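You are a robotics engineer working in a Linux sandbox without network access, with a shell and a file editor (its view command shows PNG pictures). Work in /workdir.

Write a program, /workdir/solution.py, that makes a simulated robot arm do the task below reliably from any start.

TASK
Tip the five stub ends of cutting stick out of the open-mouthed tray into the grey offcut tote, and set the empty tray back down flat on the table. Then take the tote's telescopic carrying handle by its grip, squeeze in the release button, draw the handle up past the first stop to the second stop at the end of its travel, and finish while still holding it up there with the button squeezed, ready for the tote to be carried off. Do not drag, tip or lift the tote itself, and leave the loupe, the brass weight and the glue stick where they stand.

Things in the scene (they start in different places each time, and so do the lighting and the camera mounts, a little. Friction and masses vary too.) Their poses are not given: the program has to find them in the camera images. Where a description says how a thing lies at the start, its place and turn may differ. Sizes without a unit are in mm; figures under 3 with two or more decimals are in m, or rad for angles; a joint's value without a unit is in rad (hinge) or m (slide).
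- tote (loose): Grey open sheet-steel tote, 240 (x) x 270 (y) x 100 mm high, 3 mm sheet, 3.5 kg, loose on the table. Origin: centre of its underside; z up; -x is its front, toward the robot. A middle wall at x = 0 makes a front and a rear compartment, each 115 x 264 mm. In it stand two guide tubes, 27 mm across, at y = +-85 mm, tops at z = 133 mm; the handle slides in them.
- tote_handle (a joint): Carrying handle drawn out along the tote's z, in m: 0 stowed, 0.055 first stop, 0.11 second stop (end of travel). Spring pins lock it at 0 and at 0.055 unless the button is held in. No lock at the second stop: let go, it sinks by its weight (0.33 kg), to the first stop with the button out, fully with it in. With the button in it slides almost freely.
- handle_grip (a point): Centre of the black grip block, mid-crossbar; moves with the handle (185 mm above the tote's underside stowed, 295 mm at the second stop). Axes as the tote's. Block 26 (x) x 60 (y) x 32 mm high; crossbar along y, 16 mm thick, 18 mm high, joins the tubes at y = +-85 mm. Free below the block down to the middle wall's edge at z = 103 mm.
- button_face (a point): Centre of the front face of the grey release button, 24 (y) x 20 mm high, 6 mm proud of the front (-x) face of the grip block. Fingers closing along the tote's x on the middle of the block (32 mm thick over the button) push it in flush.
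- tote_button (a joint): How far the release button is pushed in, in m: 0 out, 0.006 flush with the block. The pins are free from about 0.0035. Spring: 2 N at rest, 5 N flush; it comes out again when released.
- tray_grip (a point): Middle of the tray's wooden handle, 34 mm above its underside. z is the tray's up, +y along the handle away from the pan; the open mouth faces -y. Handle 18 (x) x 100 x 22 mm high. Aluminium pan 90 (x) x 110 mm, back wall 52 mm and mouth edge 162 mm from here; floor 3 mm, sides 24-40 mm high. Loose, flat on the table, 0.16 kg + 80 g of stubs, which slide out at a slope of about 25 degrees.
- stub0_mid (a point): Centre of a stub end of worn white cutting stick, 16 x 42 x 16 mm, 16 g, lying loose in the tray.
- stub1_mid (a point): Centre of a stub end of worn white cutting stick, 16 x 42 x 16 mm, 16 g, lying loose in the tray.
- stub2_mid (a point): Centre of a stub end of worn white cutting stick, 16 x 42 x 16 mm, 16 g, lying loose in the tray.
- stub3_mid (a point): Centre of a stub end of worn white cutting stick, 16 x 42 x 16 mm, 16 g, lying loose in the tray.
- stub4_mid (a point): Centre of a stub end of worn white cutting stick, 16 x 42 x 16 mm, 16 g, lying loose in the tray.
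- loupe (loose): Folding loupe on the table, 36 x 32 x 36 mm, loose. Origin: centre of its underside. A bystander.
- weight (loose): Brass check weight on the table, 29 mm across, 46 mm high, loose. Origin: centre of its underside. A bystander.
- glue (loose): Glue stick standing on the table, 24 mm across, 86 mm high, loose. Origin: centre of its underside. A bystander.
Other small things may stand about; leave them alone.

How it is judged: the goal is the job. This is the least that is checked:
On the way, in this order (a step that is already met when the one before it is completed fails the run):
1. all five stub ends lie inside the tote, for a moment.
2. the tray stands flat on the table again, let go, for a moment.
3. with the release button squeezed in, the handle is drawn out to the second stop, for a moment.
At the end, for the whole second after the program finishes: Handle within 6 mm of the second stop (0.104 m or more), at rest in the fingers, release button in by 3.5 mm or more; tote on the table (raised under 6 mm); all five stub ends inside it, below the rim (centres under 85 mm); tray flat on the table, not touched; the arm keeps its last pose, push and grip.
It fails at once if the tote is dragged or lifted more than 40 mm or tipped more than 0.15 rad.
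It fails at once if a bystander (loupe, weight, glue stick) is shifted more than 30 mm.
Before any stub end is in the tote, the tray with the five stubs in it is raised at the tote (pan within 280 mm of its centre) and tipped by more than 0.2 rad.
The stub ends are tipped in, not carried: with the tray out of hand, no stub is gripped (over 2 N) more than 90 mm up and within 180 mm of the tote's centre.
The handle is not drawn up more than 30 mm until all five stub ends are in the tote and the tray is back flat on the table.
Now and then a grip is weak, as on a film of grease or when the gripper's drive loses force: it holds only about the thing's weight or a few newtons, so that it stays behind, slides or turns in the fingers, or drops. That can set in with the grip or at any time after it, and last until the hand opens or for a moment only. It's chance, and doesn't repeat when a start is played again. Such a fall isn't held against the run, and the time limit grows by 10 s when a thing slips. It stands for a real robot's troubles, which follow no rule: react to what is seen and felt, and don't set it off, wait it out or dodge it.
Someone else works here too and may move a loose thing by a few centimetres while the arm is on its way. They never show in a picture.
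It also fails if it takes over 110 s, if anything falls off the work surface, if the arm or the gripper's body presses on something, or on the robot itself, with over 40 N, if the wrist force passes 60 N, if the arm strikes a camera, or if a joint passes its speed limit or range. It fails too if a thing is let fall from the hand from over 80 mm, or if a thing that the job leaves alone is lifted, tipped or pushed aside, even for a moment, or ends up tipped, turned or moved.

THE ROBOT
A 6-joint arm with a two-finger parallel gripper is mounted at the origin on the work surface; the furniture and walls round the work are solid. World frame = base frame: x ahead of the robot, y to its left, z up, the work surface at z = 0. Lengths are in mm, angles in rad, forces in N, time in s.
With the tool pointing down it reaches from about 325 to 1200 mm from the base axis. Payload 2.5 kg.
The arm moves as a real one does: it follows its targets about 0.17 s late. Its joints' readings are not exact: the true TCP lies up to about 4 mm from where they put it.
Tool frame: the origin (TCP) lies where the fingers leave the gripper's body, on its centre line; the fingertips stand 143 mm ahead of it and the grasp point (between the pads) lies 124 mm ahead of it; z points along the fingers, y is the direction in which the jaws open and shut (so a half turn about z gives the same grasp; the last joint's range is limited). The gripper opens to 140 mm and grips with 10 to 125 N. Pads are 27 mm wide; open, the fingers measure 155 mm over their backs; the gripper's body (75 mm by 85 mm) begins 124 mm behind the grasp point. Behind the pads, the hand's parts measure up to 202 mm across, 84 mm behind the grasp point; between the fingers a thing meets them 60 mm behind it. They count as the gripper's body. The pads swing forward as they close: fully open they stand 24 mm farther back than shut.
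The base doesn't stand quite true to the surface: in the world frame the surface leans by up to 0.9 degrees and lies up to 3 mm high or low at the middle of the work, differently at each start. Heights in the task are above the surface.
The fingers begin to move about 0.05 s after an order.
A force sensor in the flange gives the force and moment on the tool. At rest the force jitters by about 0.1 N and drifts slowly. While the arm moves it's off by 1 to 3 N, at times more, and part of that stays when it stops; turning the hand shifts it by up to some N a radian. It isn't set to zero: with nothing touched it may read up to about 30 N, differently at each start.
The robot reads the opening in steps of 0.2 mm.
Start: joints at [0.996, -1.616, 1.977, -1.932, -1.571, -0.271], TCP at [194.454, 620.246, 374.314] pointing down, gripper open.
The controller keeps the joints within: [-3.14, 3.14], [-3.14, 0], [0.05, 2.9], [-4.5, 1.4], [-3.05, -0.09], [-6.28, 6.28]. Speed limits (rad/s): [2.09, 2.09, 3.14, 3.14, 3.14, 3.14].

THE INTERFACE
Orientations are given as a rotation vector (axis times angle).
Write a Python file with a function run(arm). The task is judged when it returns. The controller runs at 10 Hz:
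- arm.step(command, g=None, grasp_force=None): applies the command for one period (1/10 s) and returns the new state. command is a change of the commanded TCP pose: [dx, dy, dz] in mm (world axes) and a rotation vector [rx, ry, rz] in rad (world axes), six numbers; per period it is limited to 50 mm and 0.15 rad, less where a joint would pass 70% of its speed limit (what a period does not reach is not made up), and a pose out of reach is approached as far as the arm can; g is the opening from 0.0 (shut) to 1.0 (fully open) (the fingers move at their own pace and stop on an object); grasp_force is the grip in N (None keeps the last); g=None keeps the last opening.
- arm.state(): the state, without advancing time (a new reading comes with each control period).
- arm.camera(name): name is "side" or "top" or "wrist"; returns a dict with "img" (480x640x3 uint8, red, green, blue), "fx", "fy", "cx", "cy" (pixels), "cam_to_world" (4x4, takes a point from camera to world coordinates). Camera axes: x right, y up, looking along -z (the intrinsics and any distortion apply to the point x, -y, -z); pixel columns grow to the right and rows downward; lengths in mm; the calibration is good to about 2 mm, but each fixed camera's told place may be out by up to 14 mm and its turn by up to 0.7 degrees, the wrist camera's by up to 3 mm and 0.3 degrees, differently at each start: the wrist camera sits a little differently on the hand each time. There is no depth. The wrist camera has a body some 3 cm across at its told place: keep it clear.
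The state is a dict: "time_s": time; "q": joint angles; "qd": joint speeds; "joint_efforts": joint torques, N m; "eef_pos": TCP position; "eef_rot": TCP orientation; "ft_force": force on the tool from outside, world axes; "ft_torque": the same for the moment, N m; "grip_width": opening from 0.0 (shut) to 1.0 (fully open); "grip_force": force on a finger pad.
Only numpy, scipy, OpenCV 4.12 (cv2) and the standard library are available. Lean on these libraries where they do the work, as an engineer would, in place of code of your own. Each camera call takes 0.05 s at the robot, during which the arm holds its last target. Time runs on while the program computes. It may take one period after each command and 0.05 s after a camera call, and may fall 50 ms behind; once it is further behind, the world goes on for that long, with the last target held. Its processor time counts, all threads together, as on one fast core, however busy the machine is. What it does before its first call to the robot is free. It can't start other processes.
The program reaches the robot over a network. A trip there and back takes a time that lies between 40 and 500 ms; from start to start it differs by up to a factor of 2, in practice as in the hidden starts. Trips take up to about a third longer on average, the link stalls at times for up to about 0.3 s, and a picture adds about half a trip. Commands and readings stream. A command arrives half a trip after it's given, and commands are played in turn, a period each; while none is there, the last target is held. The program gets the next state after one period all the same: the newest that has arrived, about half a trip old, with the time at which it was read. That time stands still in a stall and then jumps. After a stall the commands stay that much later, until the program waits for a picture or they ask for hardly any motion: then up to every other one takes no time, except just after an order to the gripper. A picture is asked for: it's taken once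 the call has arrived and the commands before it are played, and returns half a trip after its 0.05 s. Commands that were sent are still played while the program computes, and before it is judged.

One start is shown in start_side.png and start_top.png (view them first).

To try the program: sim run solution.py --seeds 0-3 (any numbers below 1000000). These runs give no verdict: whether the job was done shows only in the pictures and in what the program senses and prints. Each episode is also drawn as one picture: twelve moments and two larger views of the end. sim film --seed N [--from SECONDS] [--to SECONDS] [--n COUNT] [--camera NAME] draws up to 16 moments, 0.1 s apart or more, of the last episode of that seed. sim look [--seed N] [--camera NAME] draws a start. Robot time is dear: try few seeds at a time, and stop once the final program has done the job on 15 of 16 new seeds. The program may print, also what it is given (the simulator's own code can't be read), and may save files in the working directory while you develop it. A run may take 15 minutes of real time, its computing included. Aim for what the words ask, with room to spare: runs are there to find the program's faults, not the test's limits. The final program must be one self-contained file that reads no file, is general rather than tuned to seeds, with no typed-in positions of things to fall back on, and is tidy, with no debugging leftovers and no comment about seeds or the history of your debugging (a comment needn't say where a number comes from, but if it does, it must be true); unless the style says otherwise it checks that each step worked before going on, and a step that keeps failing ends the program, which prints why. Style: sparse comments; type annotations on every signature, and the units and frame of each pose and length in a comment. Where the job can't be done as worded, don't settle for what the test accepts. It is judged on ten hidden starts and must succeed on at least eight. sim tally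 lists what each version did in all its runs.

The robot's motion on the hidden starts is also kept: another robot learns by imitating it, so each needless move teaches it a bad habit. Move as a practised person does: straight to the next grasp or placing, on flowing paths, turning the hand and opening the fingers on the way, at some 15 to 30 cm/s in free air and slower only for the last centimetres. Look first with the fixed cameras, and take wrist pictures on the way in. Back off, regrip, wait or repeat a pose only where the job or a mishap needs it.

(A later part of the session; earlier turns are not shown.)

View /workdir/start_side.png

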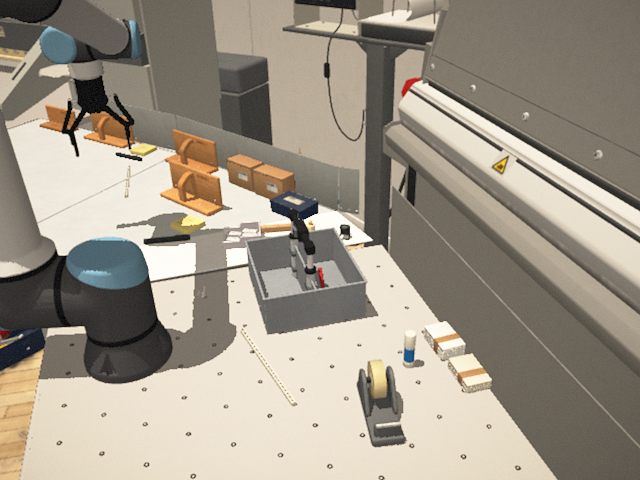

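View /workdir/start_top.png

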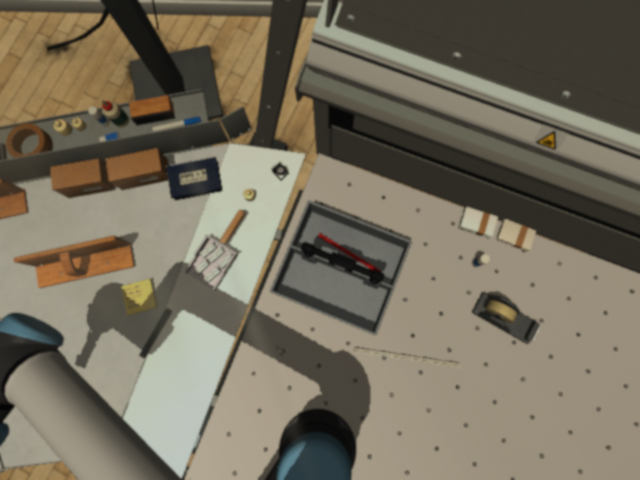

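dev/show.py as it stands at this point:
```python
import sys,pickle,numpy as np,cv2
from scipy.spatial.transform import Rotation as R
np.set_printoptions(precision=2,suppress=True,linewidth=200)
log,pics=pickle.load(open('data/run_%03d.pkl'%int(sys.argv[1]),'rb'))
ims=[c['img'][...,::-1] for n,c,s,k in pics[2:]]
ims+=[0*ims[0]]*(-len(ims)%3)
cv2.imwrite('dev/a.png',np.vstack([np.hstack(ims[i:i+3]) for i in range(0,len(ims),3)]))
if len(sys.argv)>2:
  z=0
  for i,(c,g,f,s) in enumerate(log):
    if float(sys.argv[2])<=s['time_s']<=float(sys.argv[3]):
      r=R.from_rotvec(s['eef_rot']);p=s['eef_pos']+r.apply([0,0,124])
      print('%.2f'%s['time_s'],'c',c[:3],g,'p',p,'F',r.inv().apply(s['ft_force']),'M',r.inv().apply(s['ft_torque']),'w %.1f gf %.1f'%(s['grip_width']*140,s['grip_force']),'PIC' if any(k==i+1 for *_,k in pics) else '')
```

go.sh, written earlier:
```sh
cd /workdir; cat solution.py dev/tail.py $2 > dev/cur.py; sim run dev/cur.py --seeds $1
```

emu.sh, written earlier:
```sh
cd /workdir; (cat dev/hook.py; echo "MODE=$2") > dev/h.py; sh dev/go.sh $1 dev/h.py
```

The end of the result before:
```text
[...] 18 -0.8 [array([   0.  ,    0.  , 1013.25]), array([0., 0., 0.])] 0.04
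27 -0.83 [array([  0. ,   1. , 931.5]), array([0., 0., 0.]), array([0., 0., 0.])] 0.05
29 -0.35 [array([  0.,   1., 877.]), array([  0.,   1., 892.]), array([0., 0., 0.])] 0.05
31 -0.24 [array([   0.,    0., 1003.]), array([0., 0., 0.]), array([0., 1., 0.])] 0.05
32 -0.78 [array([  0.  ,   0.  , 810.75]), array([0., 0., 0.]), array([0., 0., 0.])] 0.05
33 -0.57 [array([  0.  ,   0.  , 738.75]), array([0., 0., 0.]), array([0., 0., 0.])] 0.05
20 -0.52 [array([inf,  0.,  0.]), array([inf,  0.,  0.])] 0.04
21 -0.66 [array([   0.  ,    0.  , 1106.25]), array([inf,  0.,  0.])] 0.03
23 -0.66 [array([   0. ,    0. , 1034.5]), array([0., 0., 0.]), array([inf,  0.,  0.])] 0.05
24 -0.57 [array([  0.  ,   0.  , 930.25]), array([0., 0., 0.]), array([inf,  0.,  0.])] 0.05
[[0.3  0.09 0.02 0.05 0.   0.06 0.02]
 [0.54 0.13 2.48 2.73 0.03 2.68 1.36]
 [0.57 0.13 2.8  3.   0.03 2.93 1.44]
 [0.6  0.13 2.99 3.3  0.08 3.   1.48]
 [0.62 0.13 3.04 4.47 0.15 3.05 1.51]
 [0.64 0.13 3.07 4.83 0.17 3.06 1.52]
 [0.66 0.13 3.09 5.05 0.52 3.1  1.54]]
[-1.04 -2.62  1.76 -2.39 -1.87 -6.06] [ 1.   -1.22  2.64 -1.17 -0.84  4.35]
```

```bash
cd /workdir; sh dev/emu.sh 110 "('close',1,1,999,18.6)"; sh dev/go.sh 100
```

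```text
seed 110: ran (31.06 s, 0.37 s of it while the program computed)
  peaks (forces smoothed over 0.04 s; joint_speed as a share of its limit): {'wrist_N': 13.79, 'joint_speed': 0.5}
  printed:
    HOOK weak
    The tray is not emptied yet; taking it again.
    Done: tray emptied and set down, handle held at the second stop.
    saved 34
seed 110 drawn, picture: /workdir/pics/film_54_110.png
1 run
seed 100: ran (25.19 s, 0.32 s of it while the program computed)
  peaks (forces smoothed over 0.04 s; joint_speed as a share of its limit): {'wrist_N': 20.61, 'joint_speed': 0.46}
  printed:
    Done: tray emptied and set down, handle held at the second stop.
    saved 35
seed 100 drawn, picture: /workdir/pics/film_55_100.png
1 run
```

```bash
cd /workdir; python3 - <<'E'
import pickle,numpy as np
for k in (35,34,27):
    log,pics=pickle.load(open('data/run_%03d.pkl'%k,'rb'))
    F=np.array([s['ft_force'] for *_,s in log]);t=[s['time_s'] for *_,s in log]
    d=np.linalg.norm(np.diff(F,axis=0),axis=1)
    print(k,[(round(t[i+1],1),(F[i+1]-F[i]).round(0).tolist()) for i in np.flatnonzero(d>4.5)],[round(p[2]['time_s'],1) for p in pics])
E
python3 dev/show.py 35 20 30 | cut -c1-140
```

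```text
35 [(5.8, [-3.0, -0.0, 7.0]), (6.2, [2.0, 1.0, -9.0]), (21.2, [4.0, -1.0, -6.0]), (21.3, [-2.0, 2.0, 7.0]), (21.6, [4.0, -3.0, -8.0]), (23.0, [3.0, -3.0, -6.0])] [0.3, 0.6, 3.9, 8.8, 11.3, 13.9, 16.1, 19.4]
34 [(10.3, [-2.0, -1.0, 6.0]), (10.8, [3.0, 0.0, -10.0]), (26.9, [-3.0, 5.0, 3.0]), (27.3, [5.0, -4.0, -9.0]), (27.8, [-6.0, -2.0, -0.0]), (28.9, [5.0, -3.0, -6.0])] [0.3, 0.9, 3.8, 8.3, 13.6, 16.2, 19.2, 21.5, 25.0]
27 [(5.7, [-2.0, -1.0, 6.0]), (20.7, [-3.0, 3.0, 4.0]), (20.8, [4.0, -3.0, -3.0]), (21.1, [3.0, -1.0, -5.0]), (21.4, [-8.0, 5.0, -0.0]), (21.7, [2.0, -3.0, 4.0]), (25.0, [3.0, -3.0, -2.0]), (25.4, [4.0, -1.0, -5.0]), (26.8, [4.0, 1.0, -4.0])] [0.4, 0.8, 3.9, 9.0, 11.4, 14.4, 16.4, 19.0, 22.8]
20.03 c [ -0.     0.   -12.87] None p [ 461.67 -204.83  256.7 ] F [-21.93 -22.03  10.43] M [ 0.35 -0.2   0.24] w 60.0 gf 0.0 
20.13 c [  0.    0.  -10.1] None p [ 462.16 -205.2   247.77] F [-21.55 -21.28  10.64] M [ 0.34 -0.2   0.25] w 60.0 gf 0.0 
20.24 c [ 0.    0.   -7.32] None p [ 462.52 -205.48  234.6 ] F [-22.04 -22.13  11.02] M [ 0.36 -0.21  0.24] w 60.0 gf 0.0 
20.32 c [ 0.    0.   -4.55] None p [ 462.56 -205.5   223.47] F [-21.12 -22.14  11.18] M [ 0.34 -0.2   0.27] w 60.0 gf 0.0 
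20.44 c [ 0.   0.  -1.8] None p [ 462.51 -205.44  209.29] F [-21.97 -21.93  12.  ] M [ 0.34 -0.2   0.24] w 60.0 gf 0.0 
20.53 c [0. 0. 0.] None p [ 462.51 -205.45  200.42] F [-21.15 -22.    10.92] M [ 0.35 -0.19  0.25] w 60.0 gf 0.0 
20.62 c [0. 0. 0.] None p [ 462.42 -205.36  193.61] F [-21.89 -22.73  12.07] M [ 0.36 -0.19  0.25] w 60.0 gf 0.0 
20.73 c [0. 0. 0.] None p [ 462.38 -205.32  188.82] F [-22.01 -22.05  11.53] M [ 0.35 -0.21  0.27] w 60.0 gf 0.0 
20.83 c [0. 0. 0.] 0.0 p [ 462.39 -205.33  186.61] F [-23.12 -22.76  11.75] M [ 0.34 -0.2   0.25] w 60.0 gf 0.0 
20.94 c [0. 0. 0.] None p [ 462.42 -205.36  185.8 ] F [-22.34 -22.26  11.54] M [ 0.35 -0.19  0.25] w 60.0 gf 0.0 
21.04 c [0. 0. 0.] None p [ 462.44 -205.38  185.59] F [-22.3  -22.2   11.46] M [ 0.35 -0.2   0.27] w 60.0 gf 0.0 
21.13 c [0. 0. 0.] None p [ 462.46 -205.38  185.53] F [-21.83 -20.11   9.74] M [-0.51 -0.16  0.25] w 39.8 gf 1.2 
21.23 c [0. 0. 0.] None p [ 462.75 -205.32  185.84] F [-25.74 -21.14  15.46] M [-0.23 -1.32  0.16] w 25.4 gf 18.8 
21.34 c [0.05 0.02 2.22] None p [ 462.72 -205.31  185.73] F [-24.31 -19.18   8.35] M [-0.75 -0.89  0.16] w 25.4 gf 19.5 
21.43 c [0.03 0.05 5.75] None p [ 462.73 -205.31  185.72] F [-23.95 -19.08   8.13] M [-0.76 -0.87  0.17] w 25.4 gf 19.5 
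21.54 c [0.02 0.05 9.29] None p [ 462.72 -205.31  185.73] F [-24.08 -19.27   8.25] M [-0.76 -0.9   0.16] w 25.4 gf 19.5 
21.63 c [ 0.02  0.05 12.84] None p [ 462.67 -205.24  185.99] F [-27.76 -22.87  16.46] M [ 0.49 -2.15  0.15] w 25.4 gf 18.7 
21.74 c [ 0.08 -0.   14.59] None p [ 462.68 -205.22  188.44] F [-28.78 -23.05  16.33] M [ 0.7  -2.33  0.14] w 25.4 gf 18.6 
21.82 c [ 0.1  -0.01 14.59] None p [ 462.7  -205.2   192.18] F [-28.06 -23.59  17.39] M [ 0.8  -2.37  0.14] w 25.4 gf 18.6 
21.93 c [ 0.09 -0.02 13.49] None p [ 462.76 -205.18  201.72] F [-28.31 -23.5   16.93] M [ 0.74 -2.42  0.13] w 25.4 gf 18.6 
22.02 c [ 0.09 -0.01 11.47] None p [ 462.82 -205.16  211.18] F [-28.34 -23.24  16.29] M [ 0.56 -2.33  0.16] w 25.4 gf 18.6 
22.10 c [ 0.09 -0.01  9.44] None p [ 462.89 -205.14  222.15] F [-27.97 -22.24  16.23] M [ 0.3  -2.18  0.13] w 25.4 gf 18.5 
22.23 c [0.08 0.   7.41] None p [ 463.01 -205.11  240.76] F [-27.38 -20.53  18.4 ] M [-0.07 -2.    0.15] w 25.4 gf 18.6 
22.34 c [0.07 0.03 5.39] None p [ 463.1  -205.07  255.11] F [-26.5  -20.83  16.16] M [-0.29 -1.96  0.16] w 25.4 gf 18.6 
22.43 c [0.06 0.02 3.36] None p [ 463.15 -205.05  264.92] F [-26.84 -20.06  16.06] M [-0.4  -1.92  0.17] w 25.4 gf 18.6 
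22.52 c [0.07 0.04 1.36] None p [ 463.22 -205.02  274.96] F [-26.5  -19.62  16.32] M [-0.44 -1.87  0.16] w 25.4 gf 18.6 
22.63 c [0.06 0.04 0.  ] None p [ 463.27 -204.99  283.61] F [-27.27 -19.55  15.21] M [-0.41 -1.8   0.16] w 25.4 gf 18.7 
22.73 c [0.07 0.04 0.  ] None p [ 463.31 -204.96  289.09] F [-26.67 -20.48  15.86] M [-0.39 -1.69  0.16] w 25.4 gf 18.7 
22.84 c [0.06 0.03 0.  ] None p [ 463.34 -204.94  293.61] F [-25.57 -19.89  15.72] M [-0.28 -1.51  0.15] w 25.4 gf 18.7 
22.93 c [0.05 0.04 0.  ] None p [ 463.36 -204.92  295.36] F [-25.39 -20.43  15.62] M [-0.14 -1.35  0.14] w 25.4 gf 18.7 
23.04 c [0.04 0.03 0.  ] None p [ 463.38 -204.9   295.96] F [-27.77 -23.95  21.48] M [ 1.01 -2.13  0.12] w 25.4 gf 18.3 
23.13 c [ 0.08 -0.02  0.  ] None p [ 463.39 -204.88  295.97] F [-27.85 -24.71  22.51] M [ 1.41 -2.23  0.1 ] w 25.4 gf 18.2 
23.22 c [ 0.    0.   -0.09] None p [ 463.4  -204.87  295.97] F [-27.47 -25.47  22.82] M [ 1.56 -2.09  0.12] w 25.4 gf 18.2 
23.33 c [0. 0. 0.] None p [ 463.41 -204.86  295.98] F [-26.68 -25.61  22.56] M [ 1.69 -1.82  0.11] w 25.4 gf 18.2 
23.43 c [0. 0. 0.] None p [ 463.42 -204.85  295.97] F [-25.88 -26.05  21.82] M [ 1.71 -1.56  0.1 ] w 25.4 gf 18.2 
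23.52 c [0. 0. 0.] None p [ 463.44 -204.86  295.97] F [-24.45 -25.59  21.44] M [ 1.57 -1.25  0.1 ] w 25.4 gf 18.3 
23.64 c [0. 0. 0.] None p [ 463.45 -204.87  295.96] F [-23.84 -25.21  20.45] M [ 1.41 -1.    0.12] w 25.4 gf 18.4
```

```bash
cd /workdir; sim run solution.py --seeds 200-207 | grep -v -e drawn -e printed; sim run solution.py --seeds 208-215 | grep -v -e drawn -e printed; python3 - <<'E'
import cv2,glob,numpy as np
for name,r in(('a',range(200,208)),('b',range(208,216))):
    o=[cv2.resize(cv2.imread(sorted(glob.glob(f'pics/film_*_{s}.png'))[-1])[675:],None,fx=.82,fy=.82,interpolation=cv2.INTER_AREA) for s in r]
    cv2.imwrite(f'dev/{name}.png',np.vstack([np.hstack(o[i:i+2]) for i in range(0,8,2)]))
E
```

View /workdir/dev/a.png

View /workdir/dev/b.png

```text
seed 200: ran (24.4 s, 0.2 s of it while the program computed)
  peaks (forces smoothed over 0.04 s; joint_speed as a share of its limit): {'wrist_N': 18.65, 'joint_speed': 0.35}
    Done: tray emptied and set down, handle held at the second stop.
seed 201: ran (28.02 s, 0.2 s of it while the program computed)
  peaks (forces smoothed over 0.04 s; joint_speed as a share of its limit): {'wrist_N': 13.45, 'joint_speed': 0.5}
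    Done: tray emptied and set down, handle held at the second stop.
seed 202: ran (25.3 s, 0.24 s of it while the program computed)
  peaks (forces smoothed over 0.04 s; joint_speed as a share of its limit): {'wrist_N': 13.19, 'joint_speed': 0.49}
    Done: tray emptied and set down, handle held at the second stop.
seed 203: ran (27.9 s, 0.13 s of it while the program computed)
  peaks (forces smoothed over 0.04 s; joint_speed as a share of its limit): {'wrist_N': 17.35, 'joint_speed': 0.48}
    Done: tray emptied and set down, handle held at the second stop.
seed 204: ran (26.72 s, 0.17 s of it while the program computed)
  peaks (forces smoothed over 0.04 s; joint_speed as a share of its limit): {'wrist_N': 14.41, 'joint_speed': 0.55}
    Done: tray emptied and set down, handle held at the second stop.
seed 205: ran (31.17 s, 0.16 s of it while the program computed)
  peaks (forces smoothed over 0.04 s; joint_speed as a share of its limit): {'wrist_N': 15.21, 'joint_speed': 0.33}
    The tray is not emptied yet; taking it again.
    Done: tray emptied and set down, handle held at the second stop.
seed 206: ran (26.42 s, 0.25 s of it while the program computed)
  peaks (forces smoothed over 0.04 s; joint_speed as a share of its limit): {'wrist_N': 19.53, 'joint_speed': 0.48}
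    Done: tray emptied and set down, handle held at the second stop.
seed 207: ran (26.06 s, 0.2 s of it while the program computed)
  peaks (forces smoothed over 0.04 s; joint_speed as a share of its limit): {'wrist_N': 13.22, 'joint_speed': 0.52}
    Done: tray emptied and set down, handle held at the second stop.
8 run
seed 208: ran (26.37 s, 0.19 s of it while the program computed)
  peaks (forces smoothed over 0.04 s; joint_speed as a share of its limit): {'wrist_N': 13.55, 'joint_speed': 0.5}
    Done: tray emptied and set down, handle held at the second stop.
seed 209: ran (24.51 s, 0.18 s of it while the program computed)
  peaks (forces smoothed over 0.04 s; joint_speed as a share of its limit): {'wrist_N': 13.29, 'joint_speed': 0.38}
    Done: tray emptied and set down, handle held at the second stop.
seed 210: ran (28.19 s, 0.17 s of it while the program computed)
  peaks (forces smoothed over 0.04 s; joint_speed as a share of its limit): {'wrist_N': 13.86, 'joint_speed': 0.44}
    Done: tray emptied and set down, handle held at the second stop.
seed 211: ran (24.83 s, 0.18 s of it while the program computed)
  peaks (forces smoothed over 0.04 s; joint_speed as a share of its limit): {'wrist_N': 13.52, 'joint_speed': 0.4}
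    Done: tray emptied and set down, handle held at the second stop.
seed 212: ran (31.22 s, 0.24 s of it while the program computed)
  peaks (forces smoothed over 0.04 s; joint_speed as a share of its limit): {'wrist_N': 18.78, 'joint_speed': 0.54}
    The tray is not emptied yet; taking it again.
    Done: tray emptied and set down, handle held at the second stop.
seed 213: ran (25.54 s, 0.18 s of it while the program computed)
  peaks (forces smoothed over 0.04 s; joint_speed as a share of its limit): {'wrist_N': 14.38, 'joint_speed': 0.48}
    Done: tray emptied and set down, handle held at the second stop.
seed 214: ran (24.02 s, 0.23 s of it while the program computed)
  peaks (forces smoothed over 0.04 s; joint_speed as a share of its limit): {'wrist_N': 15.68, 'joint_speed': 0.36}
    Done: tray emptied and set down, handle held at the second stop.
seed 215: ran (25.87 s, 0.18 s of it while the program computed)
  peaks (forces smoothed over 0.04 s; joint_speed as a share of its limit): {'wrist_N': 12.99, 'joint_speed': 0.37}
    The tray has swung down in the fingers; laying it down lip first.
    Done: tray emptied and set down, handle held at the second stop.
8 run
```

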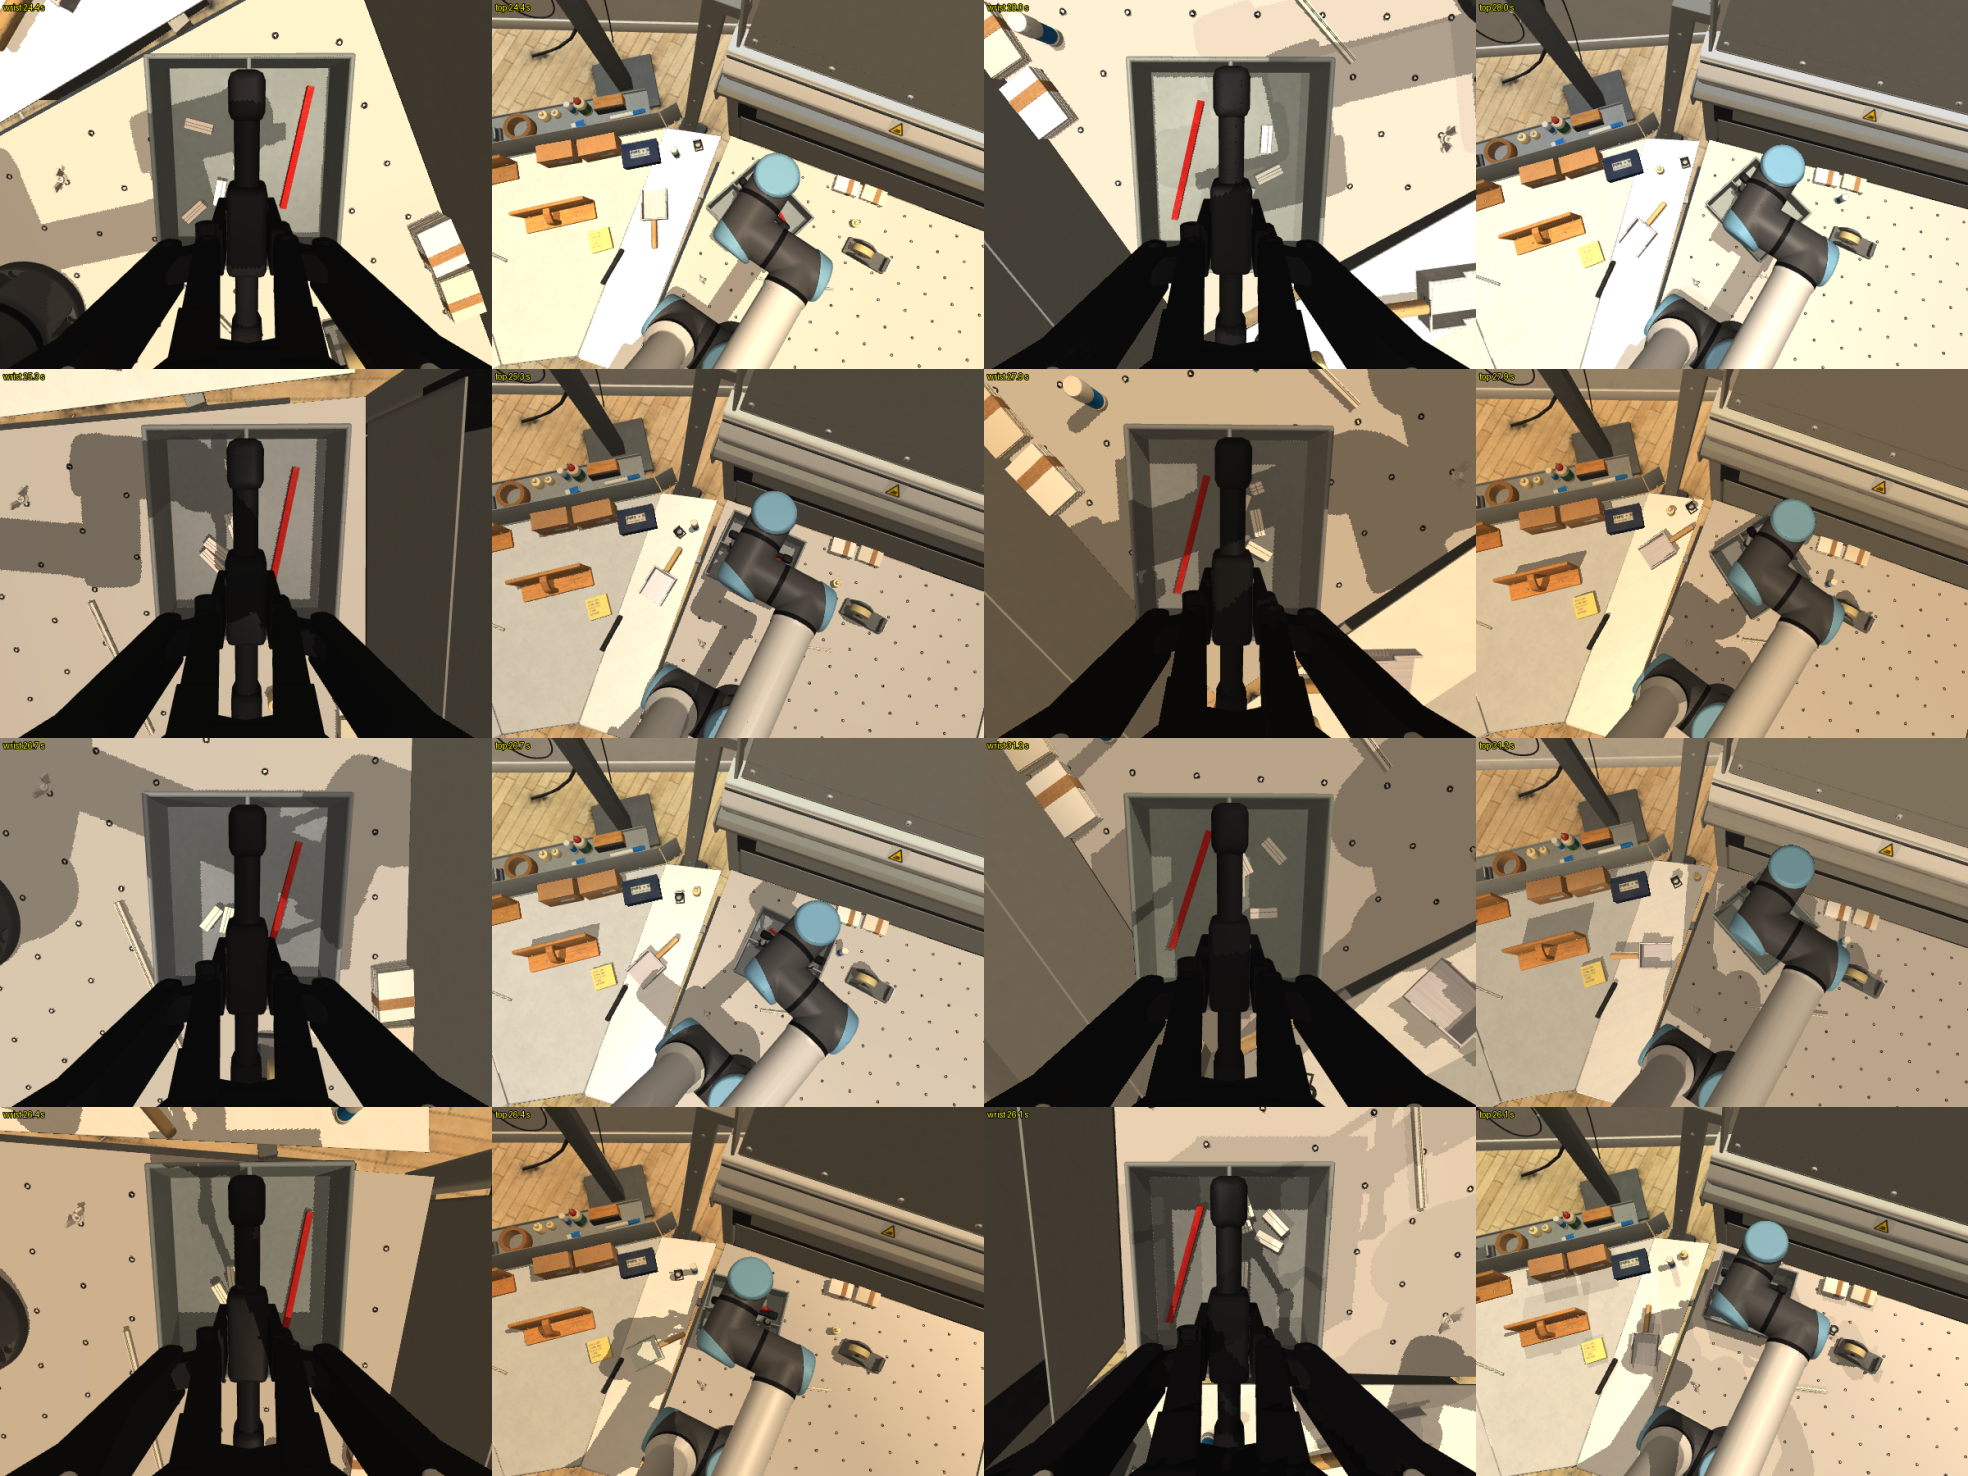

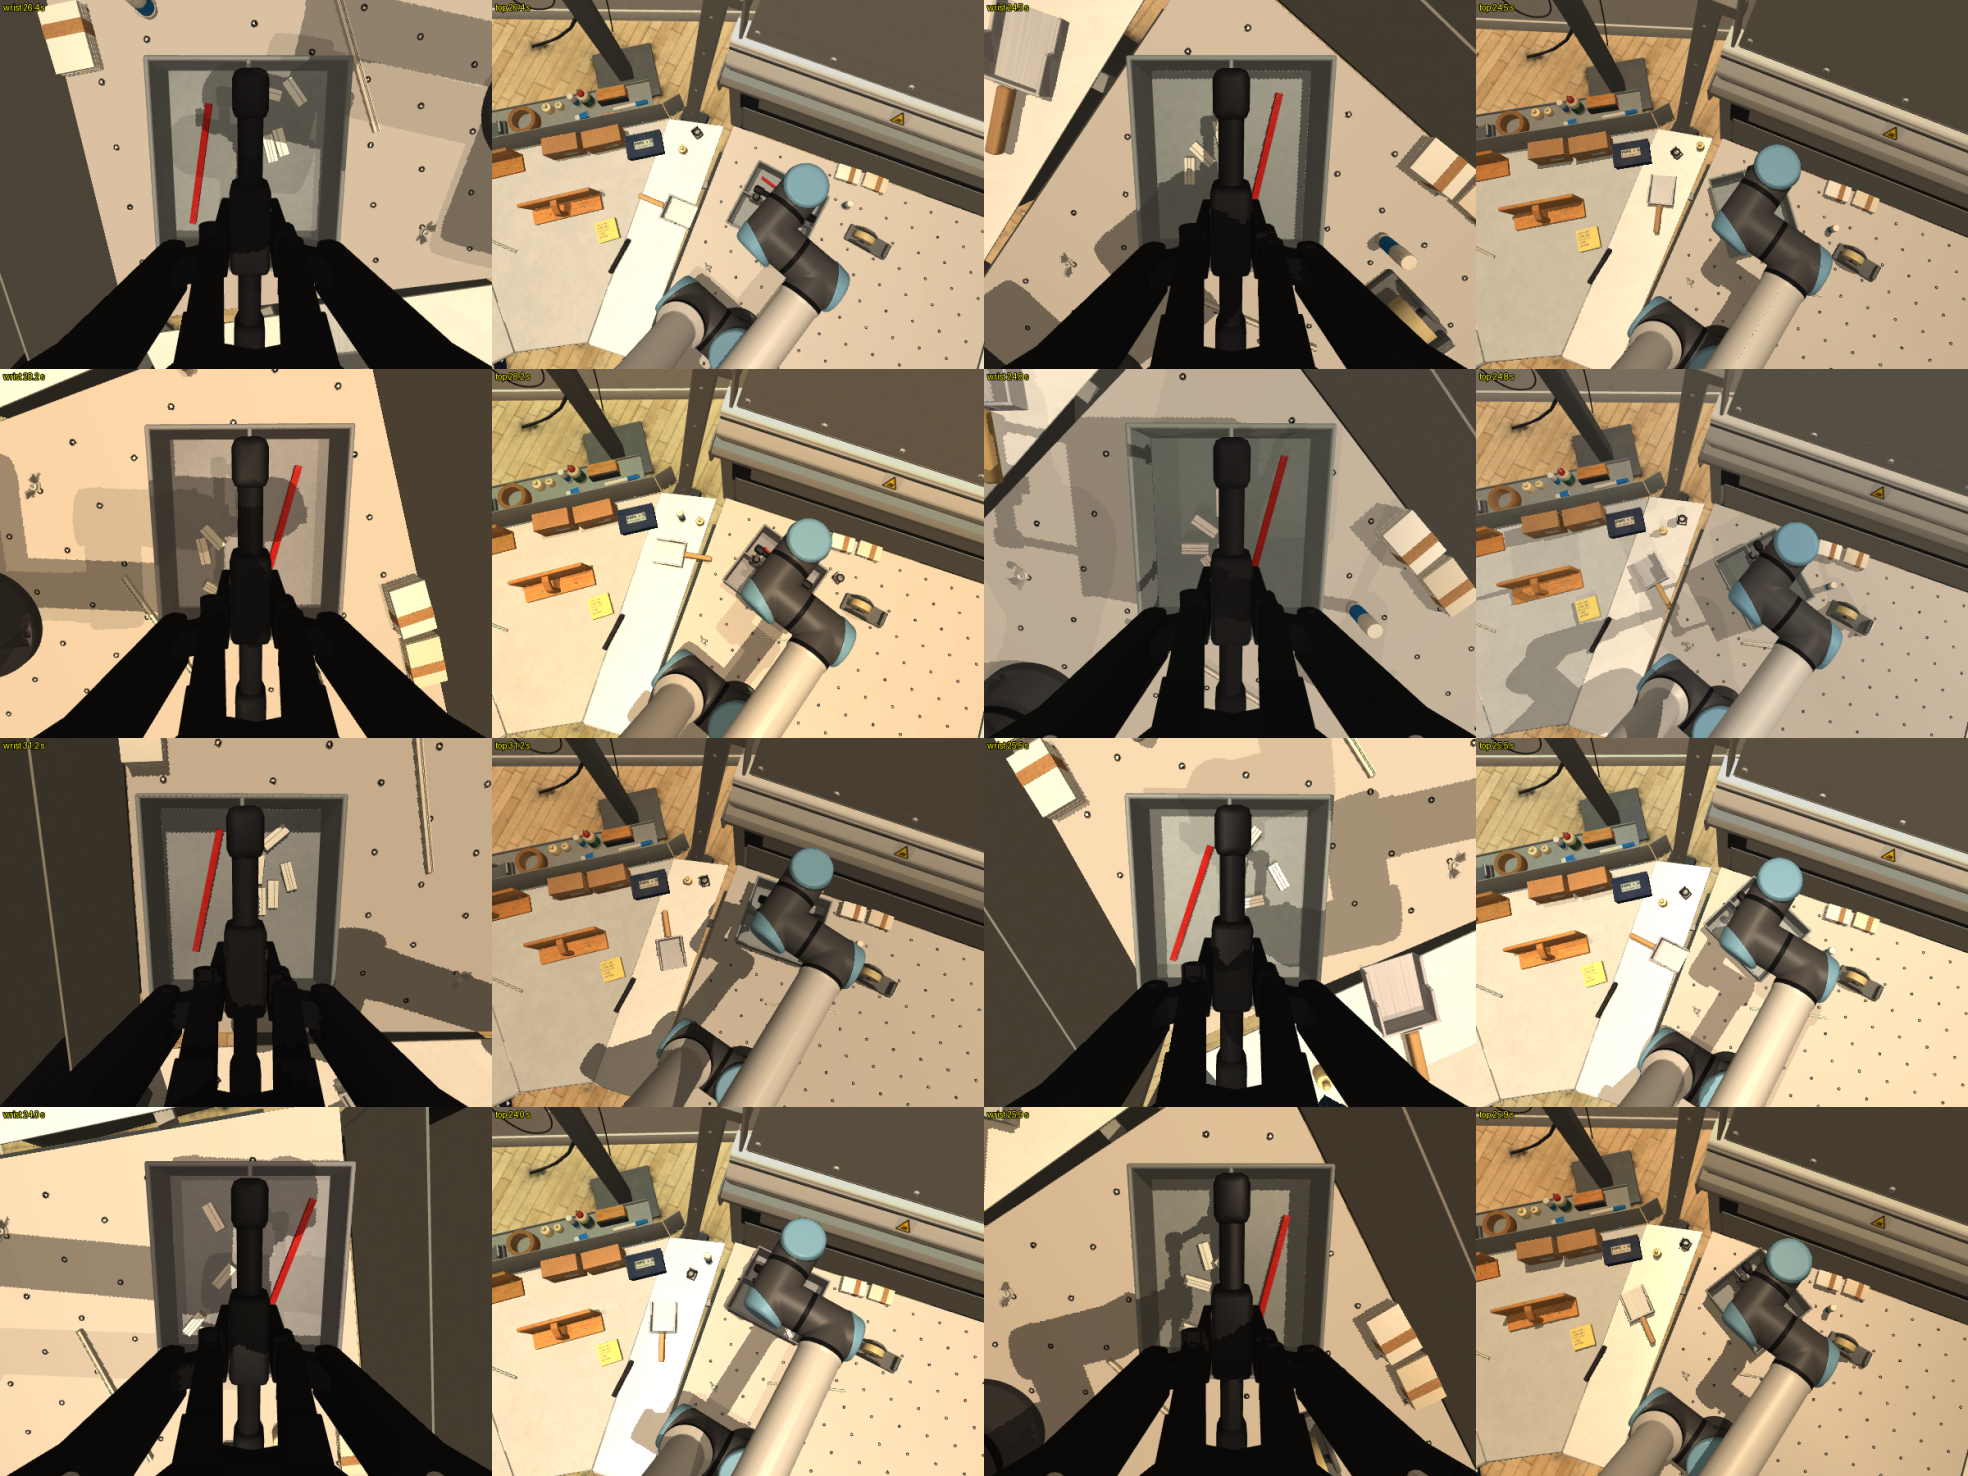

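```bash
cd /workdir; sim film --seed 205 --from 5.5 --to 8.5 --n 16 --camera wrist; sim film --seed 212 --from 5.5 --to 8.5 --n 16 --camera wrist; sim film --seed 215 --from 5 --to 19 --n 16 --camera wrist; python3 - <<'E'
import cv2,glob,numpy as np
o=[cv2.imread(sorted(glob.glob(f'pics/part_*_{s}.png'))[-1]) for s in (205,212,215)]
cv2.imwrite('dev/a.png',np.vstack(o[:2]));cv2.imwrite('dev/b.png',o[2])
E
sim tally | tail -8
```

View /workdir/dev/a.png

View /workdir/dev/b.png

```text
picture: /workdir/pics/part_3_205.png
picture: /workdir/pics/part_4_212.png
picture: /workdir/pics/part_5_215.png
version 16, dev/cur.py: 2 runs, on seeds 8-9; peak wrist force 32 N, highest fall 74 mm, largest shift of a thing to be left alone 41 mm
version 17, dev/cur.py: 1 runs, on seeds 3; peak wrist force 15 N, highest fall 87 mm, largest shift of a thing to be left alone 1 mm
version 18, dev/cur.py: 1 runs, on seeds 6; peak wrist force 10 N, highest fall 75 mm, largest shift of a thing to be left alone 0 mm
version 19, dev/cur.py: 1 runs, on seeds 9; peak wrist force 13 N, highest fall 81 mm, largest shift of a thing to be left alone 0 mm
version 20, solution.py: 16 runs, on seeds 100-115; peak wrist force 72 N, highest fall 94 mm, largest shift of a thing to be left alone 8 mm
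version 21, dev/cur.py: 1 runs, on seeds 110; peak wrist force 14 N, highest fall 89 mm, largest shift of a thing to be left alone 1 mm
version 22, dev/cur.py: 1 runs, on seeds 100; peak wrist force 21 N, highest fall 71 mm, largest shift of a thing to be left alone 2 mm
version 23, solution.py as it stands: 16 runs, on seeds 200-215; peak wrist force 20 N, highest fall 91 mm, largest shift of a thing to be left alone 3 mm
```

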